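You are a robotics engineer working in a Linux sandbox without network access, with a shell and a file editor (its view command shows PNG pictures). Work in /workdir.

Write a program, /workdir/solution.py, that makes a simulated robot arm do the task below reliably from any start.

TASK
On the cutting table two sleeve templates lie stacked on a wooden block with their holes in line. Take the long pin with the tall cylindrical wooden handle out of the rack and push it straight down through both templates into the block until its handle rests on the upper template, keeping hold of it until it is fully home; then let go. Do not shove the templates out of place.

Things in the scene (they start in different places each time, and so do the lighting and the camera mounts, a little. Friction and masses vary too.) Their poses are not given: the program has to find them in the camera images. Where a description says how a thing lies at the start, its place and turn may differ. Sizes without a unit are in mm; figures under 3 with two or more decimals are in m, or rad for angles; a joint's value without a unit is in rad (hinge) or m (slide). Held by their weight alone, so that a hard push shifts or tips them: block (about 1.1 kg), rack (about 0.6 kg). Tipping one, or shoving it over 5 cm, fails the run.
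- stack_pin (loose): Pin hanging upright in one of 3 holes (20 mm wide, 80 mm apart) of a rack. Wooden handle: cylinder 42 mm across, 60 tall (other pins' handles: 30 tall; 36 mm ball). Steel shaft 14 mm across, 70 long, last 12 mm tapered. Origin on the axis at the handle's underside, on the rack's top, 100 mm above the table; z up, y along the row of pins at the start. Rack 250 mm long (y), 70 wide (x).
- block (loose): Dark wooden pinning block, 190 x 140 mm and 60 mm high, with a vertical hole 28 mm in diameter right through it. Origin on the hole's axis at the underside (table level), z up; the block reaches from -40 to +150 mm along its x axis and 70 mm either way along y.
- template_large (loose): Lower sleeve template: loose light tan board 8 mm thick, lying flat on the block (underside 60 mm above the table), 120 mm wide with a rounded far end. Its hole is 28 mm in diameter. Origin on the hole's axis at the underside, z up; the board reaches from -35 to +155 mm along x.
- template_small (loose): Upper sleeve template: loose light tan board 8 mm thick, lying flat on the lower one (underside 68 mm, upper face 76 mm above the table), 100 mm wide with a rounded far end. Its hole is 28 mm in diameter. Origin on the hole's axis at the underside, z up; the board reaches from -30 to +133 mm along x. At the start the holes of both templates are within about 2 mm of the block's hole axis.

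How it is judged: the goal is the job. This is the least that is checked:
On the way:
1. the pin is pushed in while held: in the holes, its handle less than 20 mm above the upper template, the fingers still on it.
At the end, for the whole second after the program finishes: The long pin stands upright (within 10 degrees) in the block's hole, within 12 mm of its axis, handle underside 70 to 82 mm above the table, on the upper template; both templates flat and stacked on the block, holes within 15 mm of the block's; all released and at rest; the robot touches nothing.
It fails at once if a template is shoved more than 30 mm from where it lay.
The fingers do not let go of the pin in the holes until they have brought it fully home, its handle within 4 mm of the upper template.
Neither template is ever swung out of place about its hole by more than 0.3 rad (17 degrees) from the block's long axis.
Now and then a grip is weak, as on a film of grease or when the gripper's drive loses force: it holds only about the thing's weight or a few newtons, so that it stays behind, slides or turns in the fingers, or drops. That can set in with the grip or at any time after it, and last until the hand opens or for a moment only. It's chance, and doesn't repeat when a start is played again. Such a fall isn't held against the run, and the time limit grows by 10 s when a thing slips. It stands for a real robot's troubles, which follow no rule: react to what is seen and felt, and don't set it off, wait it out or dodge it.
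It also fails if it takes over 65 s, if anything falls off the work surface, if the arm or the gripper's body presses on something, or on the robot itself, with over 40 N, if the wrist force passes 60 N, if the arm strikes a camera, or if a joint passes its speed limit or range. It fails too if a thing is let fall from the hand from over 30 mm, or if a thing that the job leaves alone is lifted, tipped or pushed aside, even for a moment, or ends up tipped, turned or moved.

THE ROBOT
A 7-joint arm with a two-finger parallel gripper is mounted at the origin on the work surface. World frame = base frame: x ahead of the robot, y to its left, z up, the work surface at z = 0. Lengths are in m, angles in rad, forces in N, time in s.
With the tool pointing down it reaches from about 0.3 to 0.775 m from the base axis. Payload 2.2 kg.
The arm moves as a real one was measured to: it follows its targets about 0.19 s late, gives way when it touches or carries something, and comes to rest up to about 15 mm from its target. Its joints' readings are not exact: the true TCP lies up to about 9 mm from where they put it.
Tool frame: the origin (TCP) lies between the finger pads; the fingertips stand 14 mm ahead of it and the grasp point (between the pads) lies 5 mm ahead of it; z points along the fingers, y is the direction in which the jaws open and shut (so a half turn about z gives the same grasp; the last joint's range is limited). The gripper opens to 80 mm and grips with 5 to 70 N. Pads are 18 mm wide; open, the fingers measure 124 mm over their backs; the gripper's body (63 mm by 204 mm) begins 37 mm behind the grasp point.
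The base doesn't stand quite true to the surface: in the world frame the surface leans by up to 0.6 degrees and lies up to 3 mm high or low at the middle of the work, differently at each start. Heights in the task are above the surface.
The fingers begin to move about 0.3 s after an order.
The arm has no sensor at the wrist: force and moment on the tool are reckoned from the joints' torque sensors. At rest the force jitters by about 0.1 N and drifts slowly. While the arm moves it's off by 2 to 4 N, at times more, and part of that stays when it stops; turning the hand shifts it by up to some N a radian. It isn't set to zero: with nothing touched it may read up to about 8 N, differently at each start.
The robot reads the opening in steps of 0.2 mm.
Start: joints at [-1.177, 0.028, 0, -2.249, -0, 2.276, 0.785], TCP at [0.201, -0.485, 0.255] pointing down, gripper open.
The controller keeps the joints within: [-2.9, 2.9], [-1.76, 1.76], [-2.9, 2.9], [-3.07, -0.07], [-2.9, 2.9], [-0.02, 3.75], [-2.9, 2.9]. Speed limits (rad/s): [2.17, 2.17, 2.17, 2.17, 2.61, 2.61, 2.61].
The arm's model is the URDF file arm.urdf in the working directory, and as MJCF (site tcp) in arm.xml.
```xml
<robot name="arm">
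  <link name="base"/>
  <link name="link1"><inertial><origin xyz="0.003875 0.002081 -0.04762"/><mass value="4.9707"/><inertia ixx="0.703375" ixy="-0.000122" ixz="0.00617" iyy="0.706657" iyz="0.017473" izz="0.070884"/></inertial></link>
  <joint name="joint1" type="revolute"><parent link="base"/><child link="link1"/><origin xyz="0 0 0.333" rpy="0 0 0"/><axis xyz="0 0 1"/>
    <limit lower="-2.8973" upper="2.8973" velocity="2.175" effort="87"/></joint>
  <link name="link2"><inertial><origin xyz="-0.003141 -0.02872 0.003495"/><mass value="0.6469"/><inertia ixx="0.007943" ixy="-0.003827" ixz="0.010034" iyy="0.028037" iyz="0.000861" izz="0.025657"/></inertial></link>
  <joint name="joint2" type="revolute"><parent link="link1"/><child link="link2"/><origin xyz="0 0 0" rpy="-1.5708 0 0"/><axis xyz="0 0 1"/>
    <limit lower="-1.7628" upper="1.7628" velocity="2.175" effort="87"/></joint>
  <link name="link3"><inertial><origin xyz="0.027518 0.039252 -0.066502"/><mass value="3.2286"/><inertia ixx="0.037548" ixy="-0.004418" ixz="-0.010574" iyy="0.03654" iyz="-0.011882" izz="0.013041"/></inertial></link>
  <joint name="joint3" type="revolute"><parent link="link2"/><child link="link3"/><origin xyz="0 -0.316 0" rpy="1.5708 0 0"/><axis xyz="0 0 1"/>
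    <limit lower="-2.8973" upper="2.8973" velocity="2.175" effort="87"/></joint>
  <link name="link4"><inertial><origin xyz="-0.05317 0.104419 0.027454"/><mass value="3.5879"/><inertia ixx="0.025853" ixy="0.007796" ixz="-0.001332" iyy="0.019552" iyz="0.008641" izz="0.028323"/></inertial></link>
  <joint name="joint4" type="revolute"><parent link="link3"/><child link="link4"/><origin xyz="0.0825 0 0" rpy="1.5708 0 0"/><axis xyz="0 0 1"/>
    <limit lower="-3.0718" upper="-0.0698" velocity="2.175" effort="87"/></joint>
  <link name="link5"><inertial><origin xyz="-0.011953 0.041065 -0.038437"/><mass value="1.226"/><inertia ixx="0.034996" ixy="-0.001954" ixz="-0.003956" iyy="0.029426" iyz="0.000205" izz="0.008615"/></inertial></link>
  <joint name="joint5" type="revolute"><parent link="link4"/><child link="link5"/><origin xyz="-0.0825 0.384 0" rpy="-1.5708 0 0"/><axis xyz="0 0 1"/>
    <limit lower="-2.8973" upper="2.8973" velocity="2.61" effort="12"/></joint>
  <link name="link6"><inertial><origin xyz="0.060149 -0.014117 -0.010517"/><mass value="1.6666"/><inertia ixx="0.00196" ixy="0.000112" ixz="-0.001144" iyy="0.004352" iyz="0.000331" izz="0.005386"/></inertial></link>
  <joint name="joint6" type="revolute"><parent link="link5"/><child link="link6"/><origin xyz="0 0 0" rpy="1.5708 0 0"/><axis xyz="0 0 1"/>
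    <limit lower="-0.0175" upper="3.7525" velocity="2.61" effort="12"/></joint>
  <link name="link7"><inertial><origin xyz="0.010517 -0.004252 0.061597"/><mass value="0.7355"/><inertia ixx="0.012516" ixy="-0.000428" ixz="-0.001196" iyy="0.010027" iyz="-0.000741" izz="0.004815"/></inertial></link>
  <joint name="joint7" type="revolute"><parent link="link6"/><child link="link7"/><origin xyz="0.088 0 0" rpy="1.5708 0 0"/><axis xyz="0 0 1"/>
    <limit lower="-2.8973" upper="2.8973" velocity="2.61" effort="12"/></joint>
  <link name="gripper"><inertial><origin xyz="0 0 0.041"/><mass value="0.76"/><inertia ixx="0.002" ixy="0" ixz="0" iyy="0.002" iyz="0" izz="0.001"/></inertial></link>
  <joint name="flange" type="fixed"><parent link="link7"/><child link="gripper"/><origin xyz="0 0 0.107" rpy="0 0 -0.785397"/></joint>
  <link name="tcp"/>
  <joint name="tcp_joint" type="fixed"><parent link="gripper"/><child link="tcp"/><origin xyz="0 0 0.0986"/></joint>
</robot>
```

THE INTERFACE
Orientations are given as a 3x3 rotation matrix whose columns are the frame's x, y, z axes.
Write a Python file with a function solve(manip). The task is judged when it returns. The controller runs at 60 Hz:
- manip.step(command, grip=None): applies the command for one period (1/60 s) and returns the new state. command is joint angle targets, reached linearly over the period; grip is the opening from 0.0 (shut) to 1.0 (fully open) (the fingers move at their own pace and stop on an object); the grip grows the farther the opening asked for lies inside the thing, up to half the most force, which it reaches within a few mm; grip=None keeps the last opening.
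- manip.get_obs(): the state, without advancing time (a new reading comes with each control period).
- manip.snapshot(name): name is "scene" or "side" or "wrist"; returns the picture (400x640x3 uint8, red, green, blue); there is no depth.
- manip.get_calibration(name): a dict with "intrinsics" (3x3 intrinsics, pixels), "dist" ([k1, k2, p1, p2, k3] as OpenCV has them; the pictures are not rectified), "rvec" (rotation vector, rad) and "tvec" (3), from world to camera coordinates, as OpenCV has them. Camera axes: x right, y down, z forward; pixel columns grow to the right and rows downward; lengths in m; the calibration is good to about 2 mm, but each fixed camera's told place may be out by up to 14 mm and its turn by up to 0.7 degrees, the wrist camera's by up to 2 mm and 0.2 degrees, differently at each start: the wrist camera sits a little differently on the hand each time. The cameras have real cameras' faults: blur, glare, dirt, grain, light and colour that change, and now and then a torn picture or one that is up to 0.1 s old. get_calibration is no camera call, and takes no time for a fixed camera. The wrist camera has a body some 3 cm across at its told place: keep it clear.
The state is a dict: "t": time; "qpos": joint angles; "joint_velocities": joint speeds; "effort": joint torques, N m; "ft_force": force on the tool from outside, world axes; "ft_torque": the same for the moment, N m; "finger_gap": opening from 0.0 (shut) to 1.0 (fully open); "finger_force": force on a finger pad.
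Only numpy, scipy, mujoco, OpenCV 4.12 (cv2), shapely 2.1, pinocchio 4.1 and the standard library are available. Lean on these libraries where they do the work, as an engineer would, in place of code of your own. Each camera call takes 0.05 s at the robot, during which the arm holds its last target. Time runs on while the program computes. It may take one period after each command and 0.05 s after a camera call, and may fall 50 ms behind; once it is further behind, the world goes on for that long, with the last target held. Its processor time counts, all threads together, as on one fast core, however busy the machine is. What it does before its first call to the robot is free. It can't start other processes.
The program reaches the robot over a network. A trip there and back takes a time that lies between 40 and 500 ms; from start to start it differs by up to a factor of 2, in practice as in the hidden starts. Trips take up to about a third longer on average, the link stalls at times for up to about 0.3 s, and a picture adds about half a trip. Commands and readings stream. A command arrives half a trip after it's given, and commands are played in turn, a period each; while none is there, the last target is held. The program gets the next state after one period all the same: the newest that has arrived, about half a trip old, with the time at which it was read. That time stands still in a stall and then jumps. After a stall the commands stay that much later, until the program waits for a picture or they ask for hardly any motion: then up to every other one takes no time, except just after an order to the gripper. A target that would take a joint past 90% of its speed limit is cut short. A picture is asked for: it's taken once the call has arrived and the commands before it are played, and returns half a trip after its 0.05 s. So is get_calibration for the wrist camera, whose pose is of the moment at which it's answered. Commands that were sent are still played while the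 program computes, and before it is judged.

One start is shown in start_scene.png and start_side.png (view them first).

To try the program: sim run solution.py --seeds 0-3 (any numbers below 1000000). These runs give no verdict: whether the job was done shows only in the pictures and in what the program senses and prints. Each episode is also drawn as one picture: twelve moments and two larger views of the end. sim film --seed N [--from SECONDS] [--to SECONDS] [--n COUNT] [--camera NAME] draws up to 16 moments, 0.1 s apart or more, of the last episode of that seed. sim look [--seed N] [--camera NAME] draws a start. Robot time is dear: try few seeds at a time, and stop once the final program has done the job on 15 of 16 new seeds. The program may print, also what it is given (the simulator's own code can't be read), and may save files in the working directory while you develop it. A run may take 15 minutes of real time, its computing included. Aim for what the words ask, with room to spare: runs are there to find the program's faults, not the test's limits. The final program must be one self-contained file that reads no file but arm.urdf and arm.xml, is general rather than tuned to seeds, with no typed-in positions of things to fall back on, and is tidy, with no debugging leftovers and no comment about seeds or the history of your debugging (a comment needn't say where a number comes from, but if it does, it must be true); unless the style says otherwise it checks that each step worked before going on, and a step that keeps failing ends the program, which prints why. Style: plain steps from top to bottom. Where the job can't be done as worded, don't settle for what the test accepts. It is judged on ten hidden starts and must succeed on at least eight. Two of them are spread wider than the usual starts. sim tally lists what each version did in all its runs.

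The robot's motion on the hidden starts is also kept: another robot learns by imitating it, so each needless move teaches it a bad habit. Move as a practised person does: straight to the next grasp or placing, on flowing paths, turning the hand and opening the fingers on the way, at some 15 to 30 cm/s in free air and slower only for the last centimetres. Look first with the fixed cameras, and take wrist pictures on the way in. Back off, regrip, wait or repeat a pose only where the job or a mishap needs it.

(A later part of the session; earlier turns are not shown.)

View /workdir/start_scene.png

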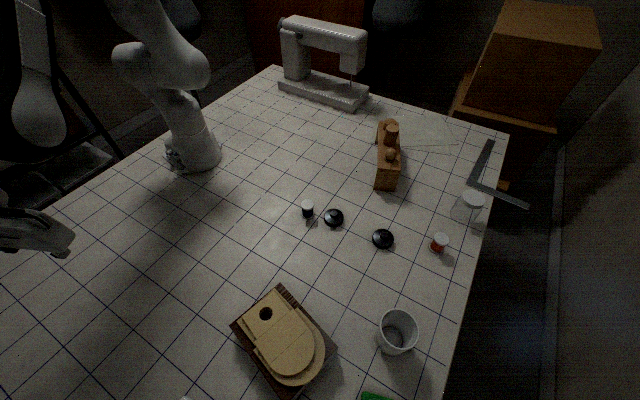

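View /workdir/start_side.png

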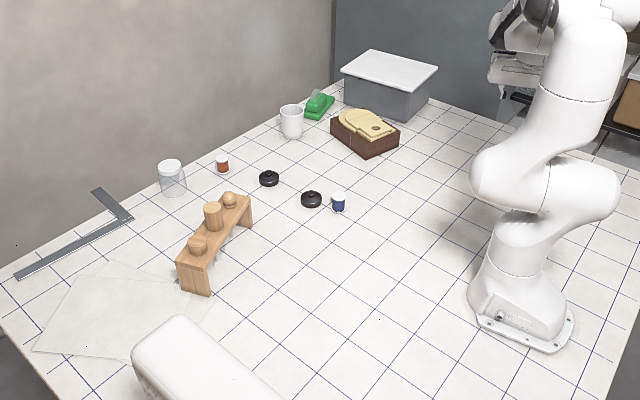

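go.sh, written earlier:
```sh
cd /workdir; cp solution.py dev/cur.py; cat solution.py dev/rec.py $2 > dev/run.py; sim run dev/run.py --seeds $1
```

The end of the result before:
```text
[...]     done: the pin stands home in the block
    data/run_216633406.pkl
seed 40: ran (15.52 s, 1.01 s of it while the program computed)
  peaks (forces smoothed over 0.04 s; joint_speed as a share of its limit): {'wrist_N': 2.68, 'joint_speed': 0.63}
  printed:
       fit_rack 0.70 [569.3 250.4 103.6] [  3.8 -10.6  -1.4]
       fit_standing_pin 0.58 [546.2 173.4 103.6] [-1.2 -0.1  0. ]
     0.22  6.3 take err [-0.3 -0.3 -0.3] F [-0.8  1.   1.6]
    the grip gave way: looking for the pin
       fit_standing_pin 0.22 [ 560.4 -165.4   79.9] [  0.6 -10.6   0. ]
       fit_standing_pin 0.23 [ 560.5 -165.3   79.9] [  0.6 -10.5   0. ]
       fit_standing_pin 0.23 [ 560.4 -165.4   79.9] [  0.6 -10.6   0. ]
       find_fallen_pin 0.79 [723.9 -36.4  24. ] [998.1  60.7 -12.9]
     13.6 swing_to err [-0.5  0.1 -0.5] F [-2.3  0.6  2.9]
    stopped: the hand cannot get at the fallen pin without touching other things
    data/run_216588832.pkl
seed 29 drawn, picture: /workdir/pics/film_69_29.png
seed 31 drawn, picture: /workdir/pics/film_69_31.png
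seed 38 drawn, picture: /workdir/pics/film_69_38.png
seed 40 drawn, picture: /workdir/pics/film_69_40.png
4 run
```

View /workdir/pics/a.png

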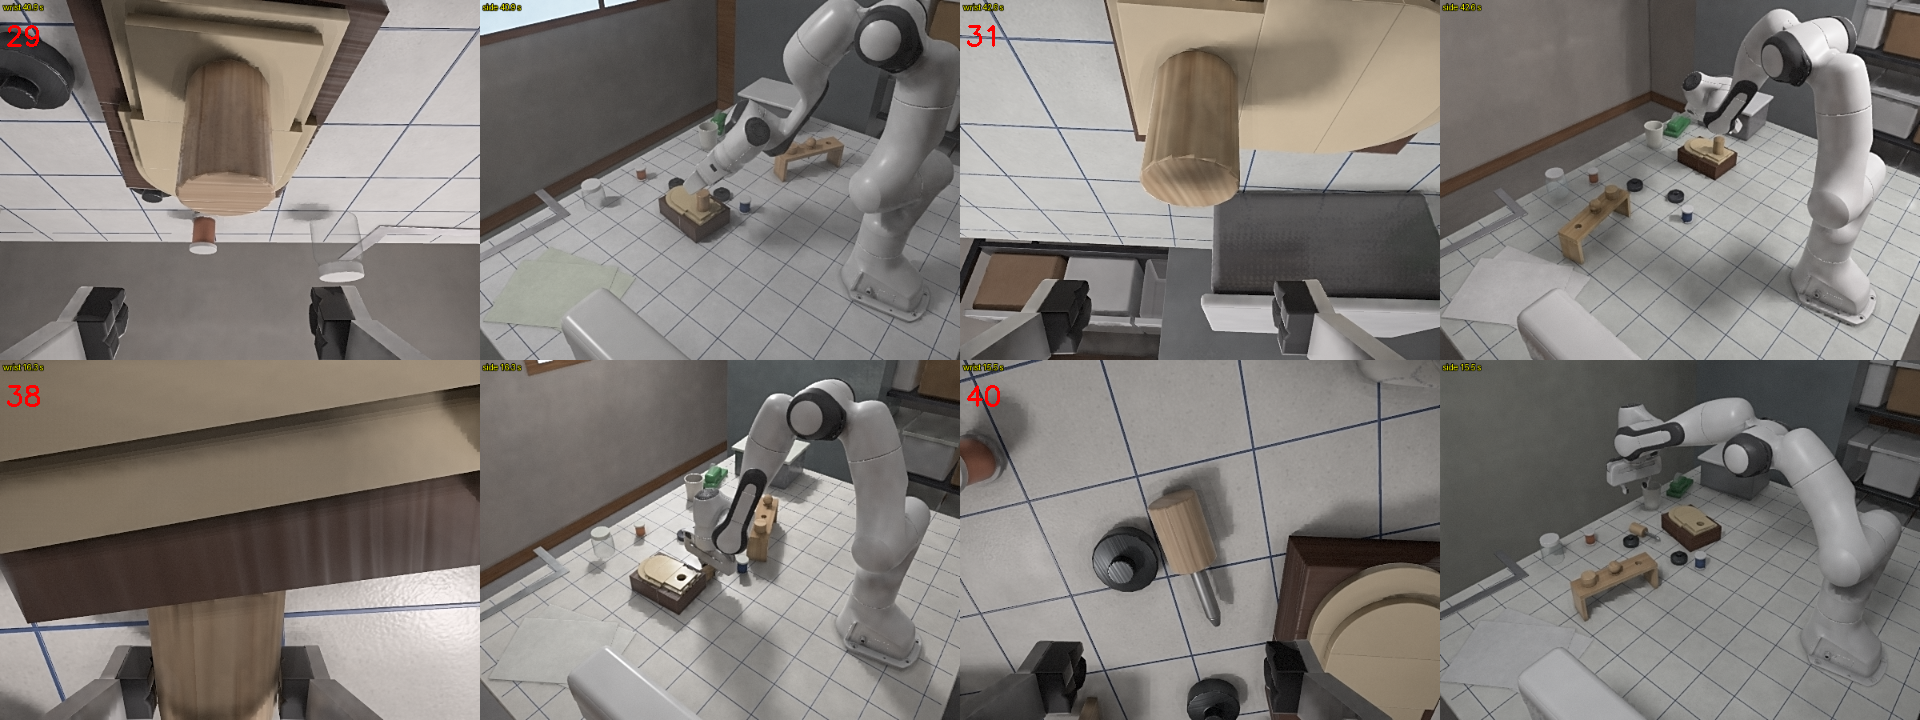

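```bash
cd /workdir; cat > dev/t10.py <<'E'
import sys;sys.path.insert(0,'dev')
from t9 import *
d,sc,r,pin=load('data/run_216588134.pkl');held=np.linalg.inv(r.target())@pin;here=route(r.q,[(at_swing_height(r.target()),FAST)],.1)[-1];print(here,held[:3,2])
for T in free_places(r,sc,pin):
    H=T@np.linalg.inv(held);q=joints_above(r,sc,(raised(H,.02),H));e=distant_joints(H,r.q)
    print(T[:3,3],T[:3,2],'%.3f'%clearance(sc,apply(H,hand_points(r))),e,q,q is not None and swing_is_clear(r,sc,here,q))
E
OMP_NUM_THREADS=1 python3 dev/t10.py
```

```text
[-0.04 -0.11  0.23 -2.34  0.02  2.23 -0.5 ] [ 1.   -0.    0.02]
[0.33 0.21 0.03] [-0.11 -0.99 -0.02] 0.007 [-0.18  0.39  0.51 -2.66 -0.94  2.92 -2.59] None False
[0.33 0.24 0.03] [-0.11 -0.99 -0.02] 0.007 [-0.16  0.43  0.57 -2.61 -0.95  2.87 -2.51] None False
[0.33 0.28 0.03] [-0.11 -0.99 -0.02] 0.007 [-0.05  0.46  0.56 -2.55 -0.89  2.84 -2.49] None False
[ 0.58 -0.19  0.03] [ 0.11  0.99 -0.02] -0.017 [-0.42  0.67  0.13 -1.96 -0.17  2.62 -0.84] None False
```

```bash
cd /workdir; sed -i 's|(turn(k \* np.pi / 4 \* Z) for k in range(8))|(turn(k * np.pi / 12 * Z) for k in range(24))|; s|np.argsort(-merit)\[:3\]|np.argsort(-merit)[:2]|' solution.py; time OMP_NUM_THREADS=1 python3 dev/t10.py; mv data/run_* data/drop/;  bash dev/go.sh 38 dev/inj_drop.py | tee dev/f3.txt | uniq;  cp $(grep -o '/workdir/pics/film.*' dev/f3.txt) pics/b.png
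```

View /workdir/pics/b.png

```text
[-0.04 -0.11  0.23 -2.34  0.02  2.23 -0.5 ] [ 1.   -0.    0.02]
[ 0.62 -0.04  0.03] [ 0.15 -0.99 -0.02] 0.007 [ 0.4   0.79 -0.5  -1.87  0.62  2.5   1.71] [ 0.39  0.31 -0.53 -1.84  0.19  2.1   1.98] True
[0.33 0.21 0.03] [-0.11 -0.99 -0.02] 0.007 [-0.18  0.39  0.51 -2.66 -0.94  2.92 -2.59] None False
[0.33 0.24 0.03] [-0.11 -0.99 -0.02] 0.007 [-0.16  0.43  0.57 -2.61 -0.95  2.87 -2.51] None False
[ 0.62 -0.08  0.03] [ 0.15 -0.99 -0.02] 0.013 [ 0.32  0.79 -0.48 -1.85  0.59  2.5   1.68] [ 0.31  0.32 -0.51 -1.82  0.19  2.1   1.93] True
[ 0.58 -0.19  0.03] [ 0.11  0.99 -0.02] -0.017 [-0.42  0.67  0.13 -1.96 -0.17  2.62 -0.84] None False
[ 0.58 -0.22  0.03] [ 0.36  0.93 -0.02] -0.018 [-0.43  0.7   0.09 -1.9  -0.12  2.59 -0.67] None False
seed 38: ran (22.94 s, 1.02 s of it while the program computed)
  peaks (forces smoothed over 0.04 s; joint_speed as a share of its limit): {'wrist_N': 8.8, 'joint_speed': 0.39}
  printed:
     -0.02 -0.11 0.19 0.10 -0.31 0.01  0.6 survey err [-0. -0. -0.] F [4.2 0.8 0.1]
       fit_rack 0.73 [ 453.8 -180.2  106.1] [ 6.4 -2.4  1.1]
       fit_standing_pin 0.62 [ 452.3 -177.7  106.1] [-1.5  2.5  0. ]
     0.25  4.8 take err [ 0.2  0.3 -0.1] F [3.2 1.1 1.1]
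    the grip gave way: looking for the pin
       find_fallen_pin 0.74 [477.1  75.1  24.4] [102.2 994.6 -15.3]
      9.9 swing_to err [ 0.2 -1.6 -1.9] F [4.  1.3 1.1]
     13.3 swing_to err [0.3 0.1 2.9] F [3.9 2.2 1.5]
       fit_fallen_pin 0.66 [478.9  74.7  23.2] [ 1.8 -0.5 -1.2]
     15.0 take err [ 1. -0.  1.] F [5.3 2.1 1.9]
     20.3 swing_to err [-1.6  0.6  0.7] F [ 3.5  0.1 -2.1]
     21.5 swing_to err [1.1 0.7 2.3] F [3.4 0.9 1. ]
    stopped: the hand has no way to a slanted grasp of the fallen pin
    data/run_216698871.pkl
seed 38 drawn, picture: /workdir/pics/film_70_38.png
1 run

real	0m1.340s
user	0m1.250s
sys	0m0.075s
```

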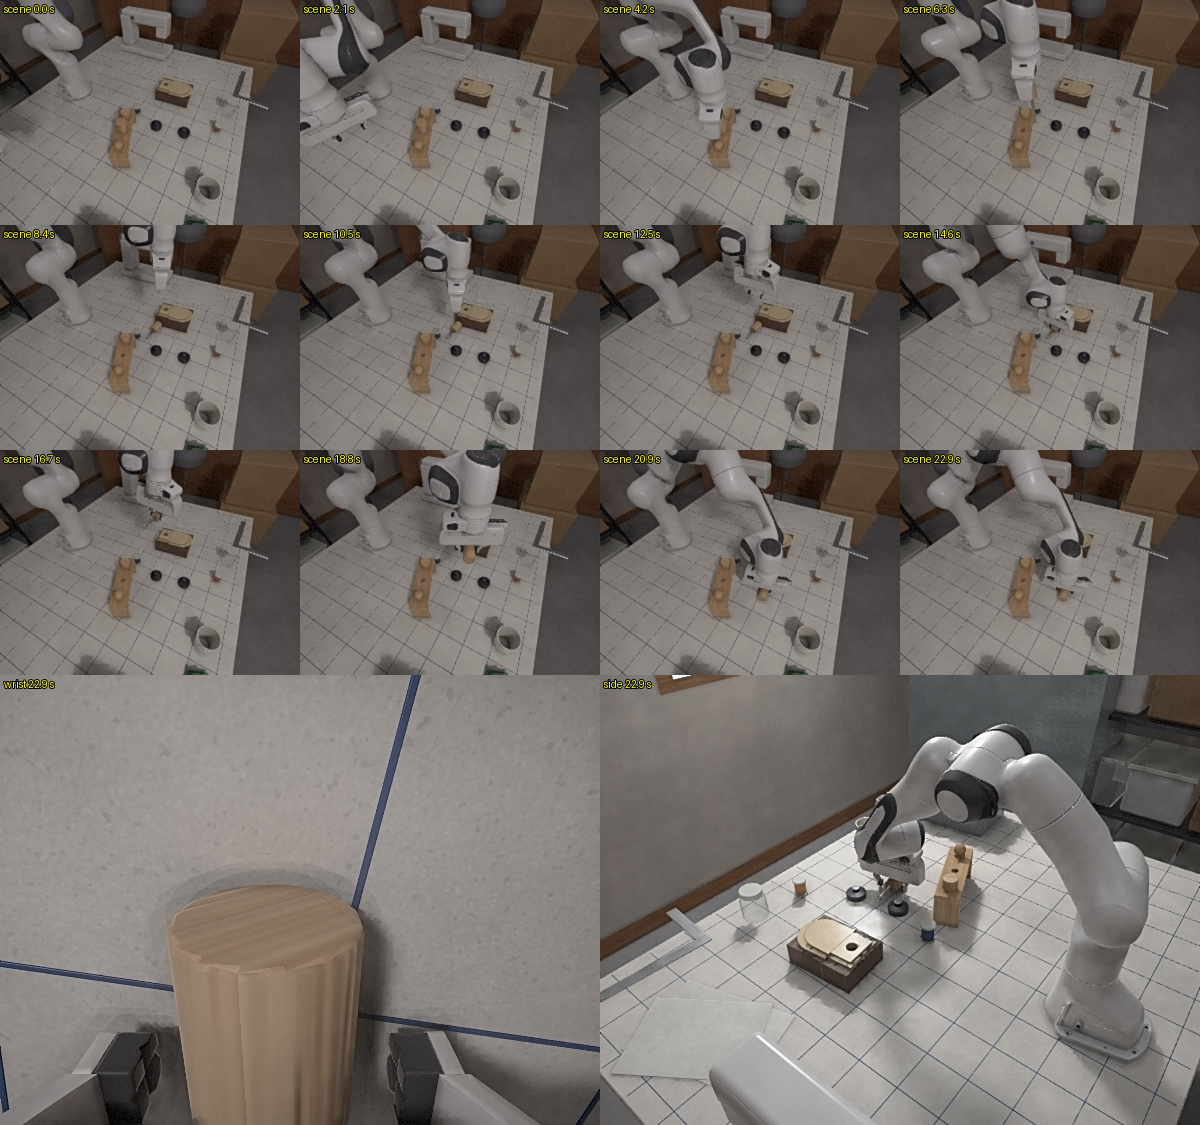

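```bash
cd /workdir; cat > dev/t10.py <<'E'
import sys;sys.path.insert(0,'dev')
from t9 import *
d,sc,r,pin=load('data/run_216698871.pkl')
g=[l[1] for l in d['log'] if l[1]['finger_force']>20 and l[1]['t']>12][0];P=r.target()@np.linalg.inv(hand_pose(g['qpos']))@pin
here=route(r.q,[(at_swing_height(r.target()),FAST)],.1)[-1]
H=lying_grasp(P,SLANT);q=joints_above(r,sc,approach_to(H));print(here,q,distant_joints(H,r.q),clearance(sc,apply(H,hand_points(r))))
if q is not None:
  for x in np.linspace(here,q,12):
    p=apply(hand_pose(x),np.vstack([hand_points(r),[.065,0,.09]]));print('%.3f %.3f %.3f'%(p[:,2].min(),abs(p[:,1]).max(),np.linalg.norm(DATA.xpos-sc.views[0].eye,axis=1).min()))
E
OMP_NUM_THREADS=1 python3 dev/t10.py
```

```text
[ 0.27  0.31 -0.46 -1.83  0.16  2.1   1.94] [-0.99  0.93  0.84 -1.19  0.18  1.47 -1.22] [-0.98  1.26  0.82 -1.39 -0.03  1.89 -1.33] 0.016793016256963254
0.190 0.198 0.396
0.166 0.191 0.398
0.142 0.190 0.400
0.120 0.204 0.402
0.105 0.211 0.401
0.100 0.215 0.397
0.107 0.249 0.390
0.125 0.282 0.377
0.155 0.313 0.355
0.187 0.343 0.330
0.222 0.376 0.304
0.264 0.430 0.274
```

```bash
cd /workdir; python3 - <<'E'
s=open('solution.py').read()
def between(a,b,new):
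    global s
    i=s.index(a);j=s.index(b,i);s=s[:i]+new+s[j:]
between("def swing_is_clear","def at_swing_height",'''def clear_swing(robot, scene, start, end):
    """Legs from one set of joints to another, arched as high as needed, that keep the hand and a pin in it
    above the work and within its bounds and the arm off the cameras; or None."""
    points = np.vstack([hand_points(robot), [0.065, 0, 0.09]])
    aside = max(WORK_ASIDE + 0.03, abs(apply(hand_pose(start), points)[:, 1]).max() + 0.001)

    def clear(q):
        _, y, z = apply(hand_pose(q), points).T
        to_cameras = min(np.linalg.norm(DATA.xpos - view.eye, axis=1).min() for view in scene.views)
        return z.min() > RACK_TOP + 0.05 and abs(y).max() < aside and to_cameras > 0.2

    for arch in (0, 0.2, 0.4):
        middle = (start + end) / 2 - arch * np.eye(7)[1]
        if all(clear(q) for q in np.vstack([np.linspace(start, middle, 7), np.linspace(middle, end, 7)])):
            return [(middle, 1.0), (end, 1.0)]
    return None


''')
between("    usable = [i for","    return best",'''    for i in sorted((i for i, q in enumerate(found) if q is not None), key=lambda i: np.linalg.norm(found[i] - here)):
        swing = clear_swing(robot, scene, here, found[i])
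        if swing:
            robot.move([(up, 0.22), *swing, (approaches[i][0], 0.2)], stop, blend=0.55)
            return i
''')
s=s.replace("            return i\n    return best","            return i\n    return None")
open('solution.py','w').write(s)
E
python3 -m pyflakes solution.py 2>/dev/null; grep -n "swing_is_clear\|seed" solution.py; mv data/run_* data/drop/;  bash dev/go.sh 38,30 dev/inj_drop.py | tee dev/f3.txt | uniq; python3 dev/ends.py dev/f3.txt
```

View /workdir/pics/a.png

```text
seed 38: ran (38.87 s, 1.19 s of it while the program computed)
  peaks (forces smoothed over 0.04 s; joint_speed as a share of its limit): {'wrist_N': 9.61, 'joint_speed': 0.48}
  printed:
     -0.02 -0.11 0.19 0.10 -0.31 0.01  0.6 survey err [-0. -0. -0.] F [4.2 0.8 0.1]
       fit_rack 0.73 [ 453.8 -180.4  106.1] [ 6.4 -2.5  1.1]
       fit_standing_pin 0.62 [ 452.4 -177.6  106.1] [-1.4  2.7  0. ]
     0.24  4.8 take err [ 0.2  0.3 -0.1] F [4.4 1.7 2.1]
    the grip gave way: looking for the pin
       find_fallen_pin 0.74 [477.3  75.3  24.4] [112.  993.6 -15.2]
      9.9 swing_to err [ 0.2 -1.6 -1.9] F [3.5 2.  0.7]
     13.3 swing_to err [0.2 0.1 2.4] F [3.7 1.2 1.4]
       fit_fallen_pin 0.66 [479.1  76.7  25.1] [1.9 1.4 0.7]
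     14.9 take err [ 1.  -0.1  1. ] F [6.  1.9 1.7]
     20.3 swing_to err [-1.5  0.7  1.3] F [5.6 1.4 0.1]
     27.4 swing_to err [ 1.1 -0.8  1.5] F [5.4 0.5 0.4]
       fit_fallen_pin 0.75 [614.9 -85.7  17.3] [-3.1 -5.7 -7.1]
     29.0 take err [-0.6 -0.4  0.2] F [6.  0.5 3.2]
     33.0 swing_to err [ 0.4  1.1 -0.8] F [ 5.   2.4 -1.4]
       fit_held_pin 0.67 [22.8  1.6 27.7] [-622.1   -1.1 -782.9]
       fit_hole 0.81 [496.2 212.8  80.6] [ 9.9  3.3 -1.3]
     35.7 insert err [-0.4  0.7  9. ] F [4.3 2.  4. ]
     35.7 press_home err [-0.4  0.7  9. ] F [4.3 2.  4. ]
       fit_standing_pin 0.69 [496.  211.7  80.6] [-0.2 -1.1  0. ]
    done: the pin stands home in the block
    data/run_216797833.pkl
seed 30: ran (25.77 s, 0.8 s of it while the program computed)
  peaks (forces smoothed over 0.04 s; joint_speed as a share of its limit): {'wrist_N': 2.84, 'joint_speed': 0.54}
  printed:
     0.24 0.27 -0.17 -0.27 -0.03 -0.12  0.6 survey err [ 0.  0. -0.] F [ 2.  -4.   4.6]
       fit_rack 0.71 [ 564.1 -238.5  103.8] [ -8.9 -11.1  -1.2]
       fit_standing_pin 0.61 [ 555.3 -315.9  103.8] [-1.7  2.3  0. ]
     0.29  4.9 take err [-0.1 -0.3 -0.1] F [-0.2 -4.6  6.3]
    the grip gave way: looking for the pin
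       find_fallen_pin 0.74 [643.   81.4  23.5] [-482.2 -845.3  230.1]
     14.1 swing_to err [-0.2 -1.7  4.4] F [-0.8 -4.9  3.8]
       fit_fallen_pin 0.69 [642.8  81.5  16.6] [-0.2  0.1 -6.9]
     15.8 take err [ 0.7 -0.6  0.9] F [ 1.8 -4.5  4.1]
     19.3 swing_to err [-0.9 -1.3 13.1] F [ 3.2 -4.   4.1]
       fit_held_pin 0.59 [21.3 -0.8 30. ] [-624.9    0.7 -780.7]
       fit_hole 0.85 [617.9 322.2  81.2] [-0.  11.   1.2]
     22.3 insert err [0.7 1.  4.9] F [ 1.  -3.4  7.4]
     22.3 press_home err [0.7 1.  4.9] F [ 1.  -3.4  7.4]
       fit_standing_pin 0.53 [617.  325.5  81.2] [-0.9  3.3  0. ]
    done: the pin stands home in the block
    data/run_216786706.pkl
seed 30 drawn, picture: /workdir/pics/film_72_30.png
seed 38 drawn, picture: /workdir/pics/film_72_38.png
2 run
```

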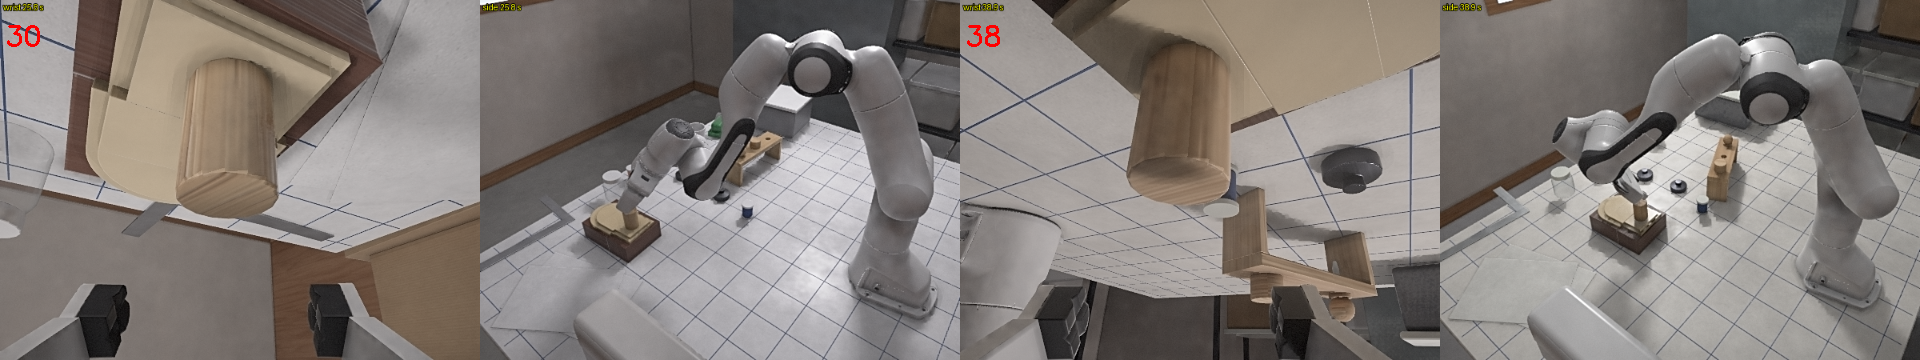

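```bash
cd /workdir; md5sum solution.py; sim run solution.py --seeds 2001-2008 > dev/f1.txt; python3 dev/ends.py dev/f1.txt; cp pics/a.png pics/b.png; sim run solution.py --seeds 2009-2016 > dev/f2.txt; python3 dev/ends.py dev/f2.txt; cat dev/f1.txt dev/f2.txt | grep -v "drawn\|printed" | sed 's/peaks.*limit)://'; sim tally solution.py | tail -8
```

View /workdir/pics/b.png

View /workdir/pics/a.png

```text
698c844b2f1f7501eecc53a54ca7f1b9  solution.py
seed 2001: ran (16.17 s, 0.51 s of it while the program computed)
   {'wrist_N': 7.27, 'joint_speed': 0.35}
    done: the pin stands home in the block
seed 2002: ran (18.01 s, 0.53 s of it while the program computed)
   {'wrist_N': 4.28, 'joint_speed': 0.44}
    done: the pin stands home in the block
seed 2003: ran (15.25 s, 0.5 s of it while the program computed)
   {'wrist_N': 5.04, 'joint_speed': 0.32}
    done: the pin stands home in the block
seed 2004: ran (17.44 s, 0.53 s of it while the program computed)
   {'wrist_N': 5.96, 'joint_speed': 0.38}
    done: the pin stands home in the block
seed 2005: ran (13.91 s, 0.48 s of it while the program computed)
   {'wrist_N': 6.1, 'joint_speed': 0.29}
    done: the pin stands home in the block
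seed 2006: ran (13.94 s, 0.51 s of it while the program computed)
   {'wrist_N': 5.34, 'joint_speed': 0.35}
    done: the pin stands home in the block
seed 2007: ran (15.68 s, 0.53 s of it while the program computed)
   {'wrist_N': 6.62, 'joint_speed': 0.4}
    done: the pin stands home in the block
seed 2008: ran (17.17 s, 0.53 s of it while the program computed)
   {'wrist_N': 4.55, 'joint_speed': 0.34}
    done: the pin stands home in the block
8 run
seed 2009: ran (13.73 s, 0.52 s of it while the program computed)
   {'wrist_N': 6.37, 'joint_speed': 0.28}
    done: the pin stands home in the block
seed 2010: ran (14.6 s, 0.53 s of it while the program computed)
   {'wrist_N': 5.18, 'joint_speed': 0.27}
    done: the pin stands home in the block
seed 2011: ran (13.49 s, 0.55 s of it while the program computed)
   {'wrist_N': 5.88, 'joint_speed': 0.37}
    done: the pin stands home in the block
seed 2012: ran (15.95 s, 0.53 s of it while the program computed)
   {'wrist_N': 6.75, 'joint_speed': 0.39}
    done: the pin stands home in the block
seed 2013: ran (16.02 s, 0.53 s of it while the program computed)
   {'wrist_N': 3.11, 'joint_speed': 0.36}
    done: the pin stands home in the block
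seed 2014: ran (13.87 s, 0.54 s of it while the program computed)
   {'wrist_N': 5.27, 'joint_speed': 0.24}
    done: the pin stands home in the block
seed 2015: ran (15.35 s, 0.48 s of it while the program computed)
   {'wrist_N': 6.06, 'joint_speed': 0.33}
    done: the pin stands home in the block
seed 2016: ran (15.72 s, 0.52 s of it while the program computed)
   {'wrist_N': 5.84, 'joint_speed': 0.42}
    done: the pin stands home in the block
8 run
version 14, solution.py: 16 runs, on seeds 1001-1016; peak wrist force 8 N, highest fall 0 mm, largest shift of a thing to be left alone 1 mm
version 15, dev/run.py: 1 runs, on seeds 31; peak wrist force 4 N, highest fall 47 mm, largest shift of a thing to be left alone 1 mm
version 16, dev/run.py: 4 runs, on seeds 31,37-39; peak wrist force 4 N, highest fall 124 mm, largest shift of a thing to be left alone 30 mm
version 17, dev/run.py: 2 runs, on seeds 38-39; peak wrist force 20 N, highest fall 131 mm, largest shift of a thing to be left alone 38 mm
version 18, dev/run.py: 4 runs, on seeds 29,31,38,40; peak wrist force 7 N, highest fall 106 mm, largest shift of a thing to be left alone 2 mm
version 19, dev/run.py: 1 runs, on seeds 38; peak wrist force 9 N, highest fall 106 mm, largest shift of a thing to be left alone 0 mm
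version 20, dev/run.py: 2 runs, on seeds 30,38; peak wrist force 10 N, highest fall 118 mm, largest shift of a thing to be left alone 5 mm
version 21, solution.py as it stands: 16 runs, on seeds 2001-2016; peak wrist force 7 N, highest fall 0 mm, largest shift of a thing to be left alone 0 mm
```

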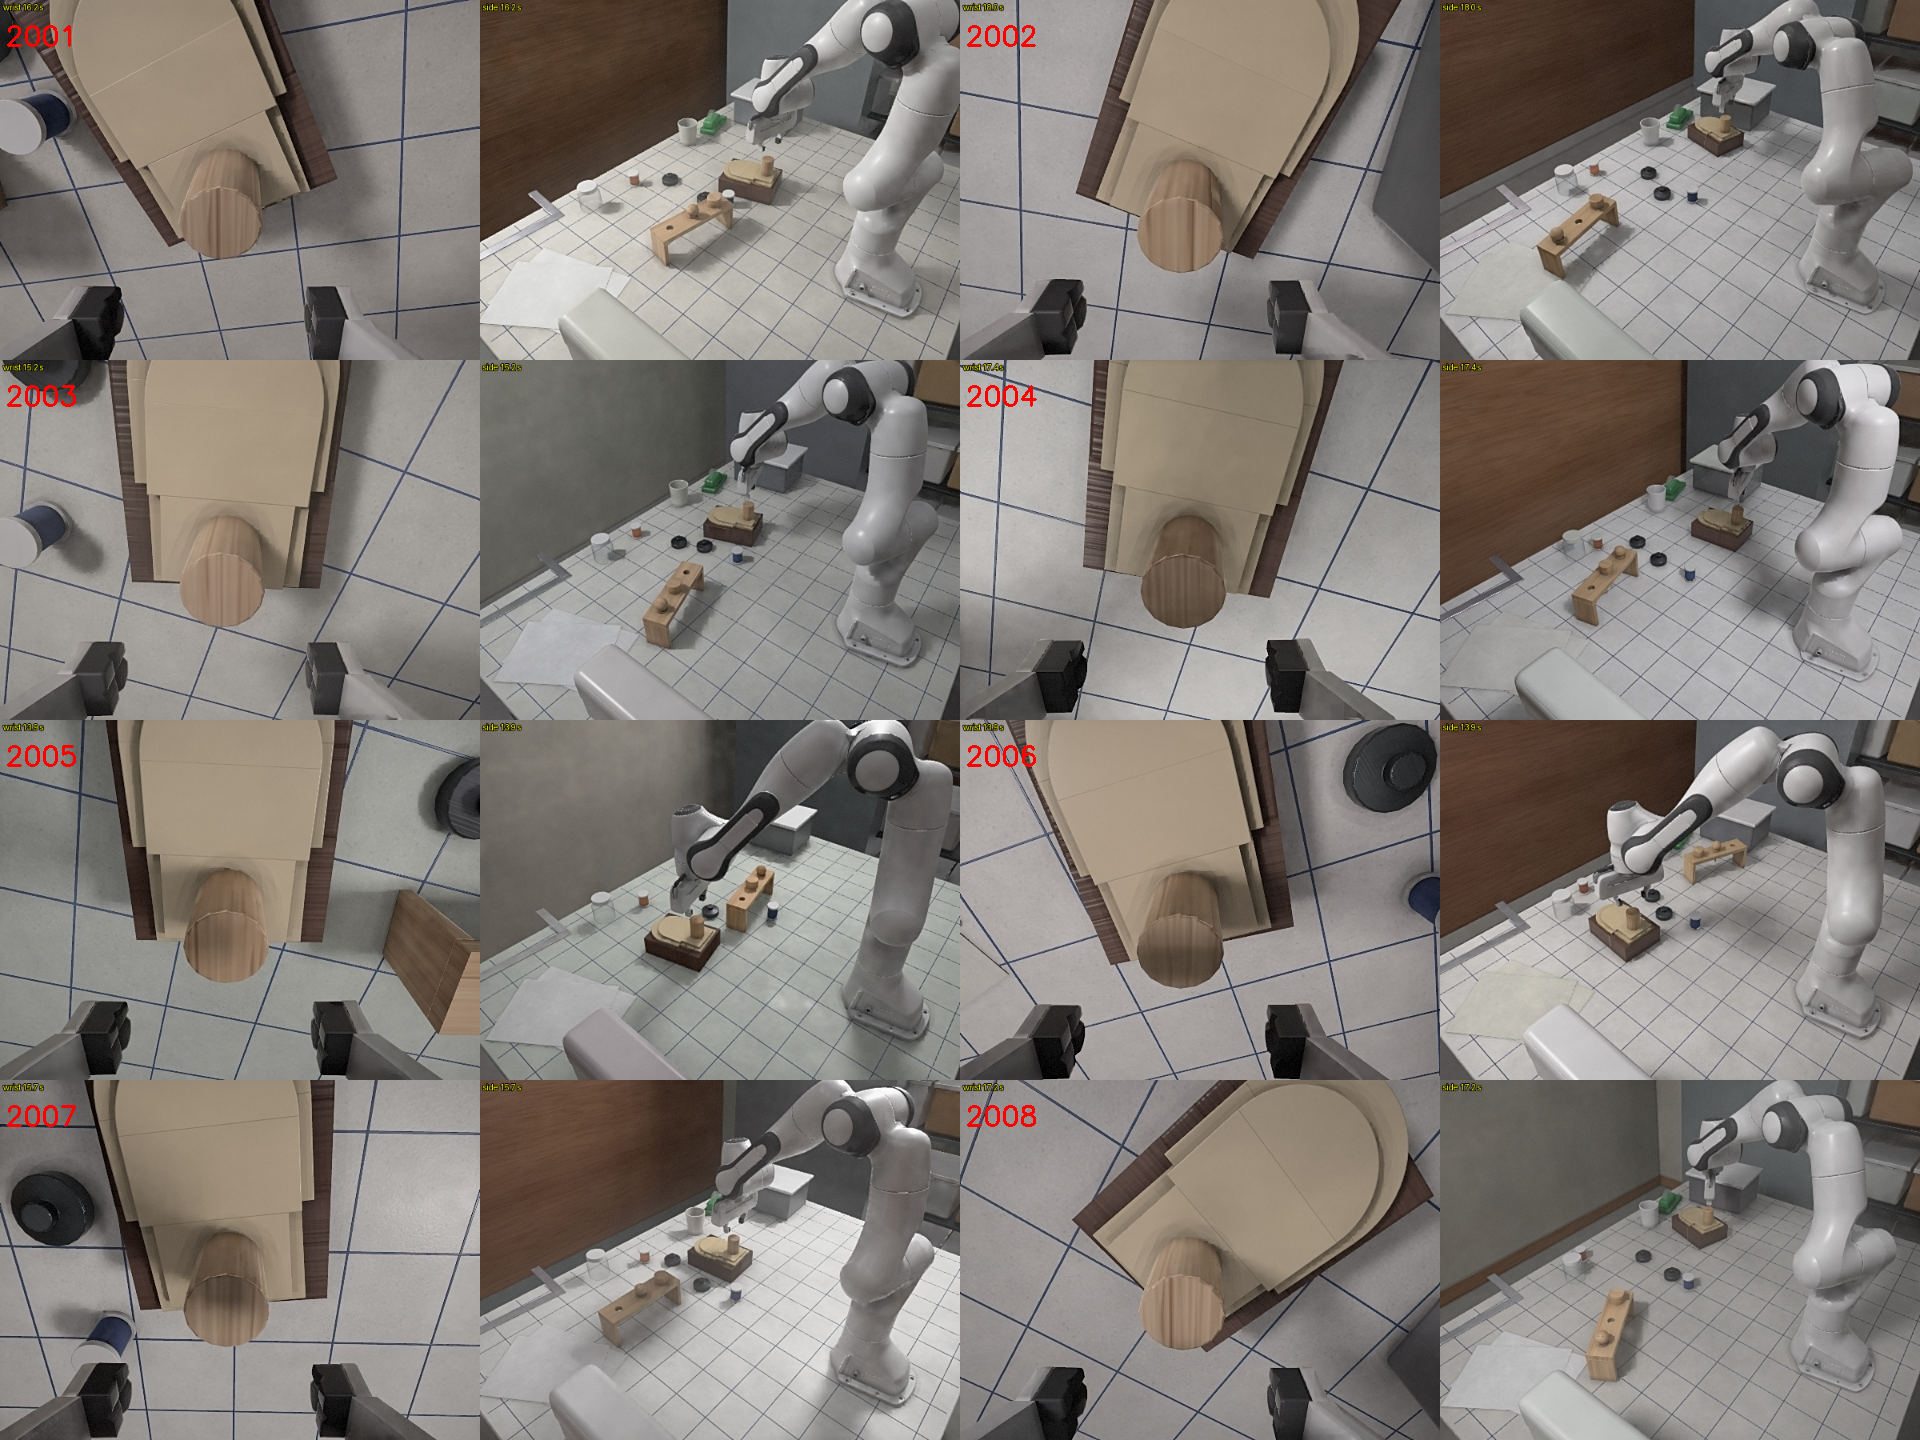

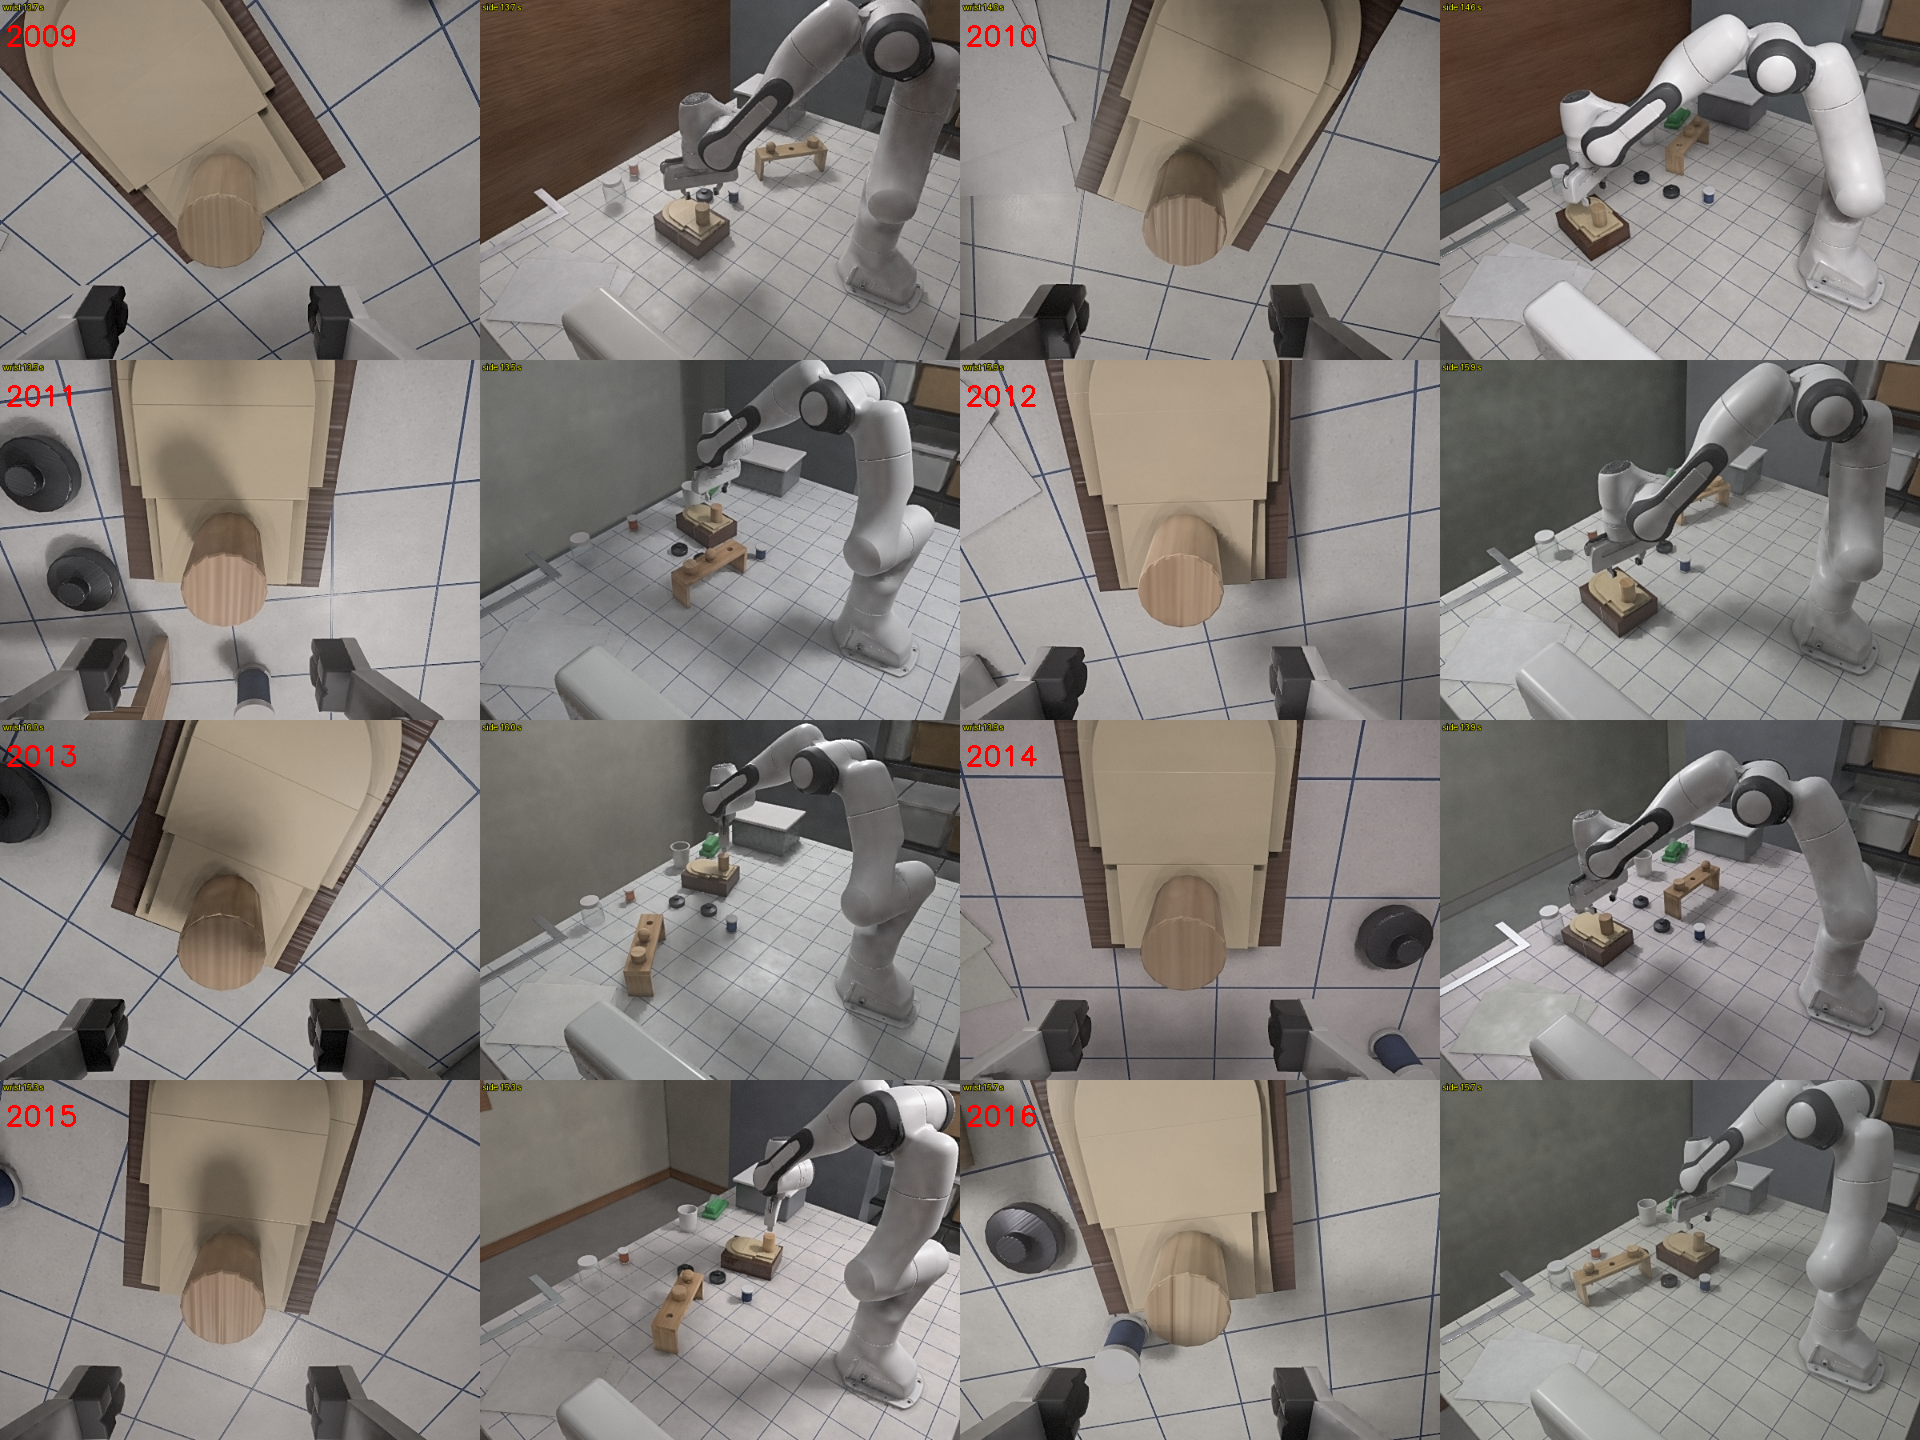

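```bash
cd /workdir && md5sum solution.py && wc -l solution.py && sim tally | tail -25
```

```text
698c844b2f1f7501eecc53a54ca7f1b9  solution.py
1114 solution.py
versions 1-9: 36 runs
version 10, dev/run.py: 2 runs, on seeds 33-34; peak wrist force 13 N, highest fall 30 mm, largest shift of a thing to be left alone 1 mm
version 11, dev/run.py: 1 runs, on seeds 33; peak wrist force 16 N, highest fall 43 mm, largest shift of a thing to be left alone 4 mm
version 12, dev/run.py: 1 runs, on seeds 35; peak wrist force 6 N, highest fall 48 mm, largest shift of a thing to be left alone 2 mm
version 13, dev/run.py: 2 runs, on seeds 31,36; peak wrist force 6 N, highest fall 0 mm, largest shift of a thing to be left alone 0 mm
version 14, solution.py: 16 runs, on seeds 1001-1016; peak wrist force 8 N, highest fall 0 mm, largest shift of a thing to be left alone 1 mm
version 15, dev/run.py: 1 runs, on seeds 31; peak wrist force 4 N, highest fall 47 mm, largest shift of a thing to be left alone 1 mm
version 16, dev/run.py: 4 runs, on seeds 31,37-39; peak wrist force 4 N, highest fall 124 mm, largest shift of a thing to be left alone 30 mm
version 17, dev/run.py: 2 runs, on seeds 38-39; peak wrist force 20 N, highest fall 131 mm, largest shift of a thing to be left alone 38 mm
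version 18, dev/run.py: 4 runs, on seeds 29,31,38,40; peak wrist force 7 N, highest fall 106 mm, largest shift of a thing to be left alone 2 mm
version 19, dev/run.py: 1 runs, on seeds 38; peak wrist force 9 N, highest fall 106 mm, largest shift of a thing to be left alone 0 mm
version 20, dev/run.py: 2 runs, on seeds 30,38; peak wrist force 10 N, highest fall 118 mm, largest shift of a thing to be left alone 5 mm
version 21, solution.py as it stands: 16 runs, on seeds 2001-2016; peak wrist force 7 N, highest fall 0 mm, largest shift of a thing to be left alone 0 mm
```

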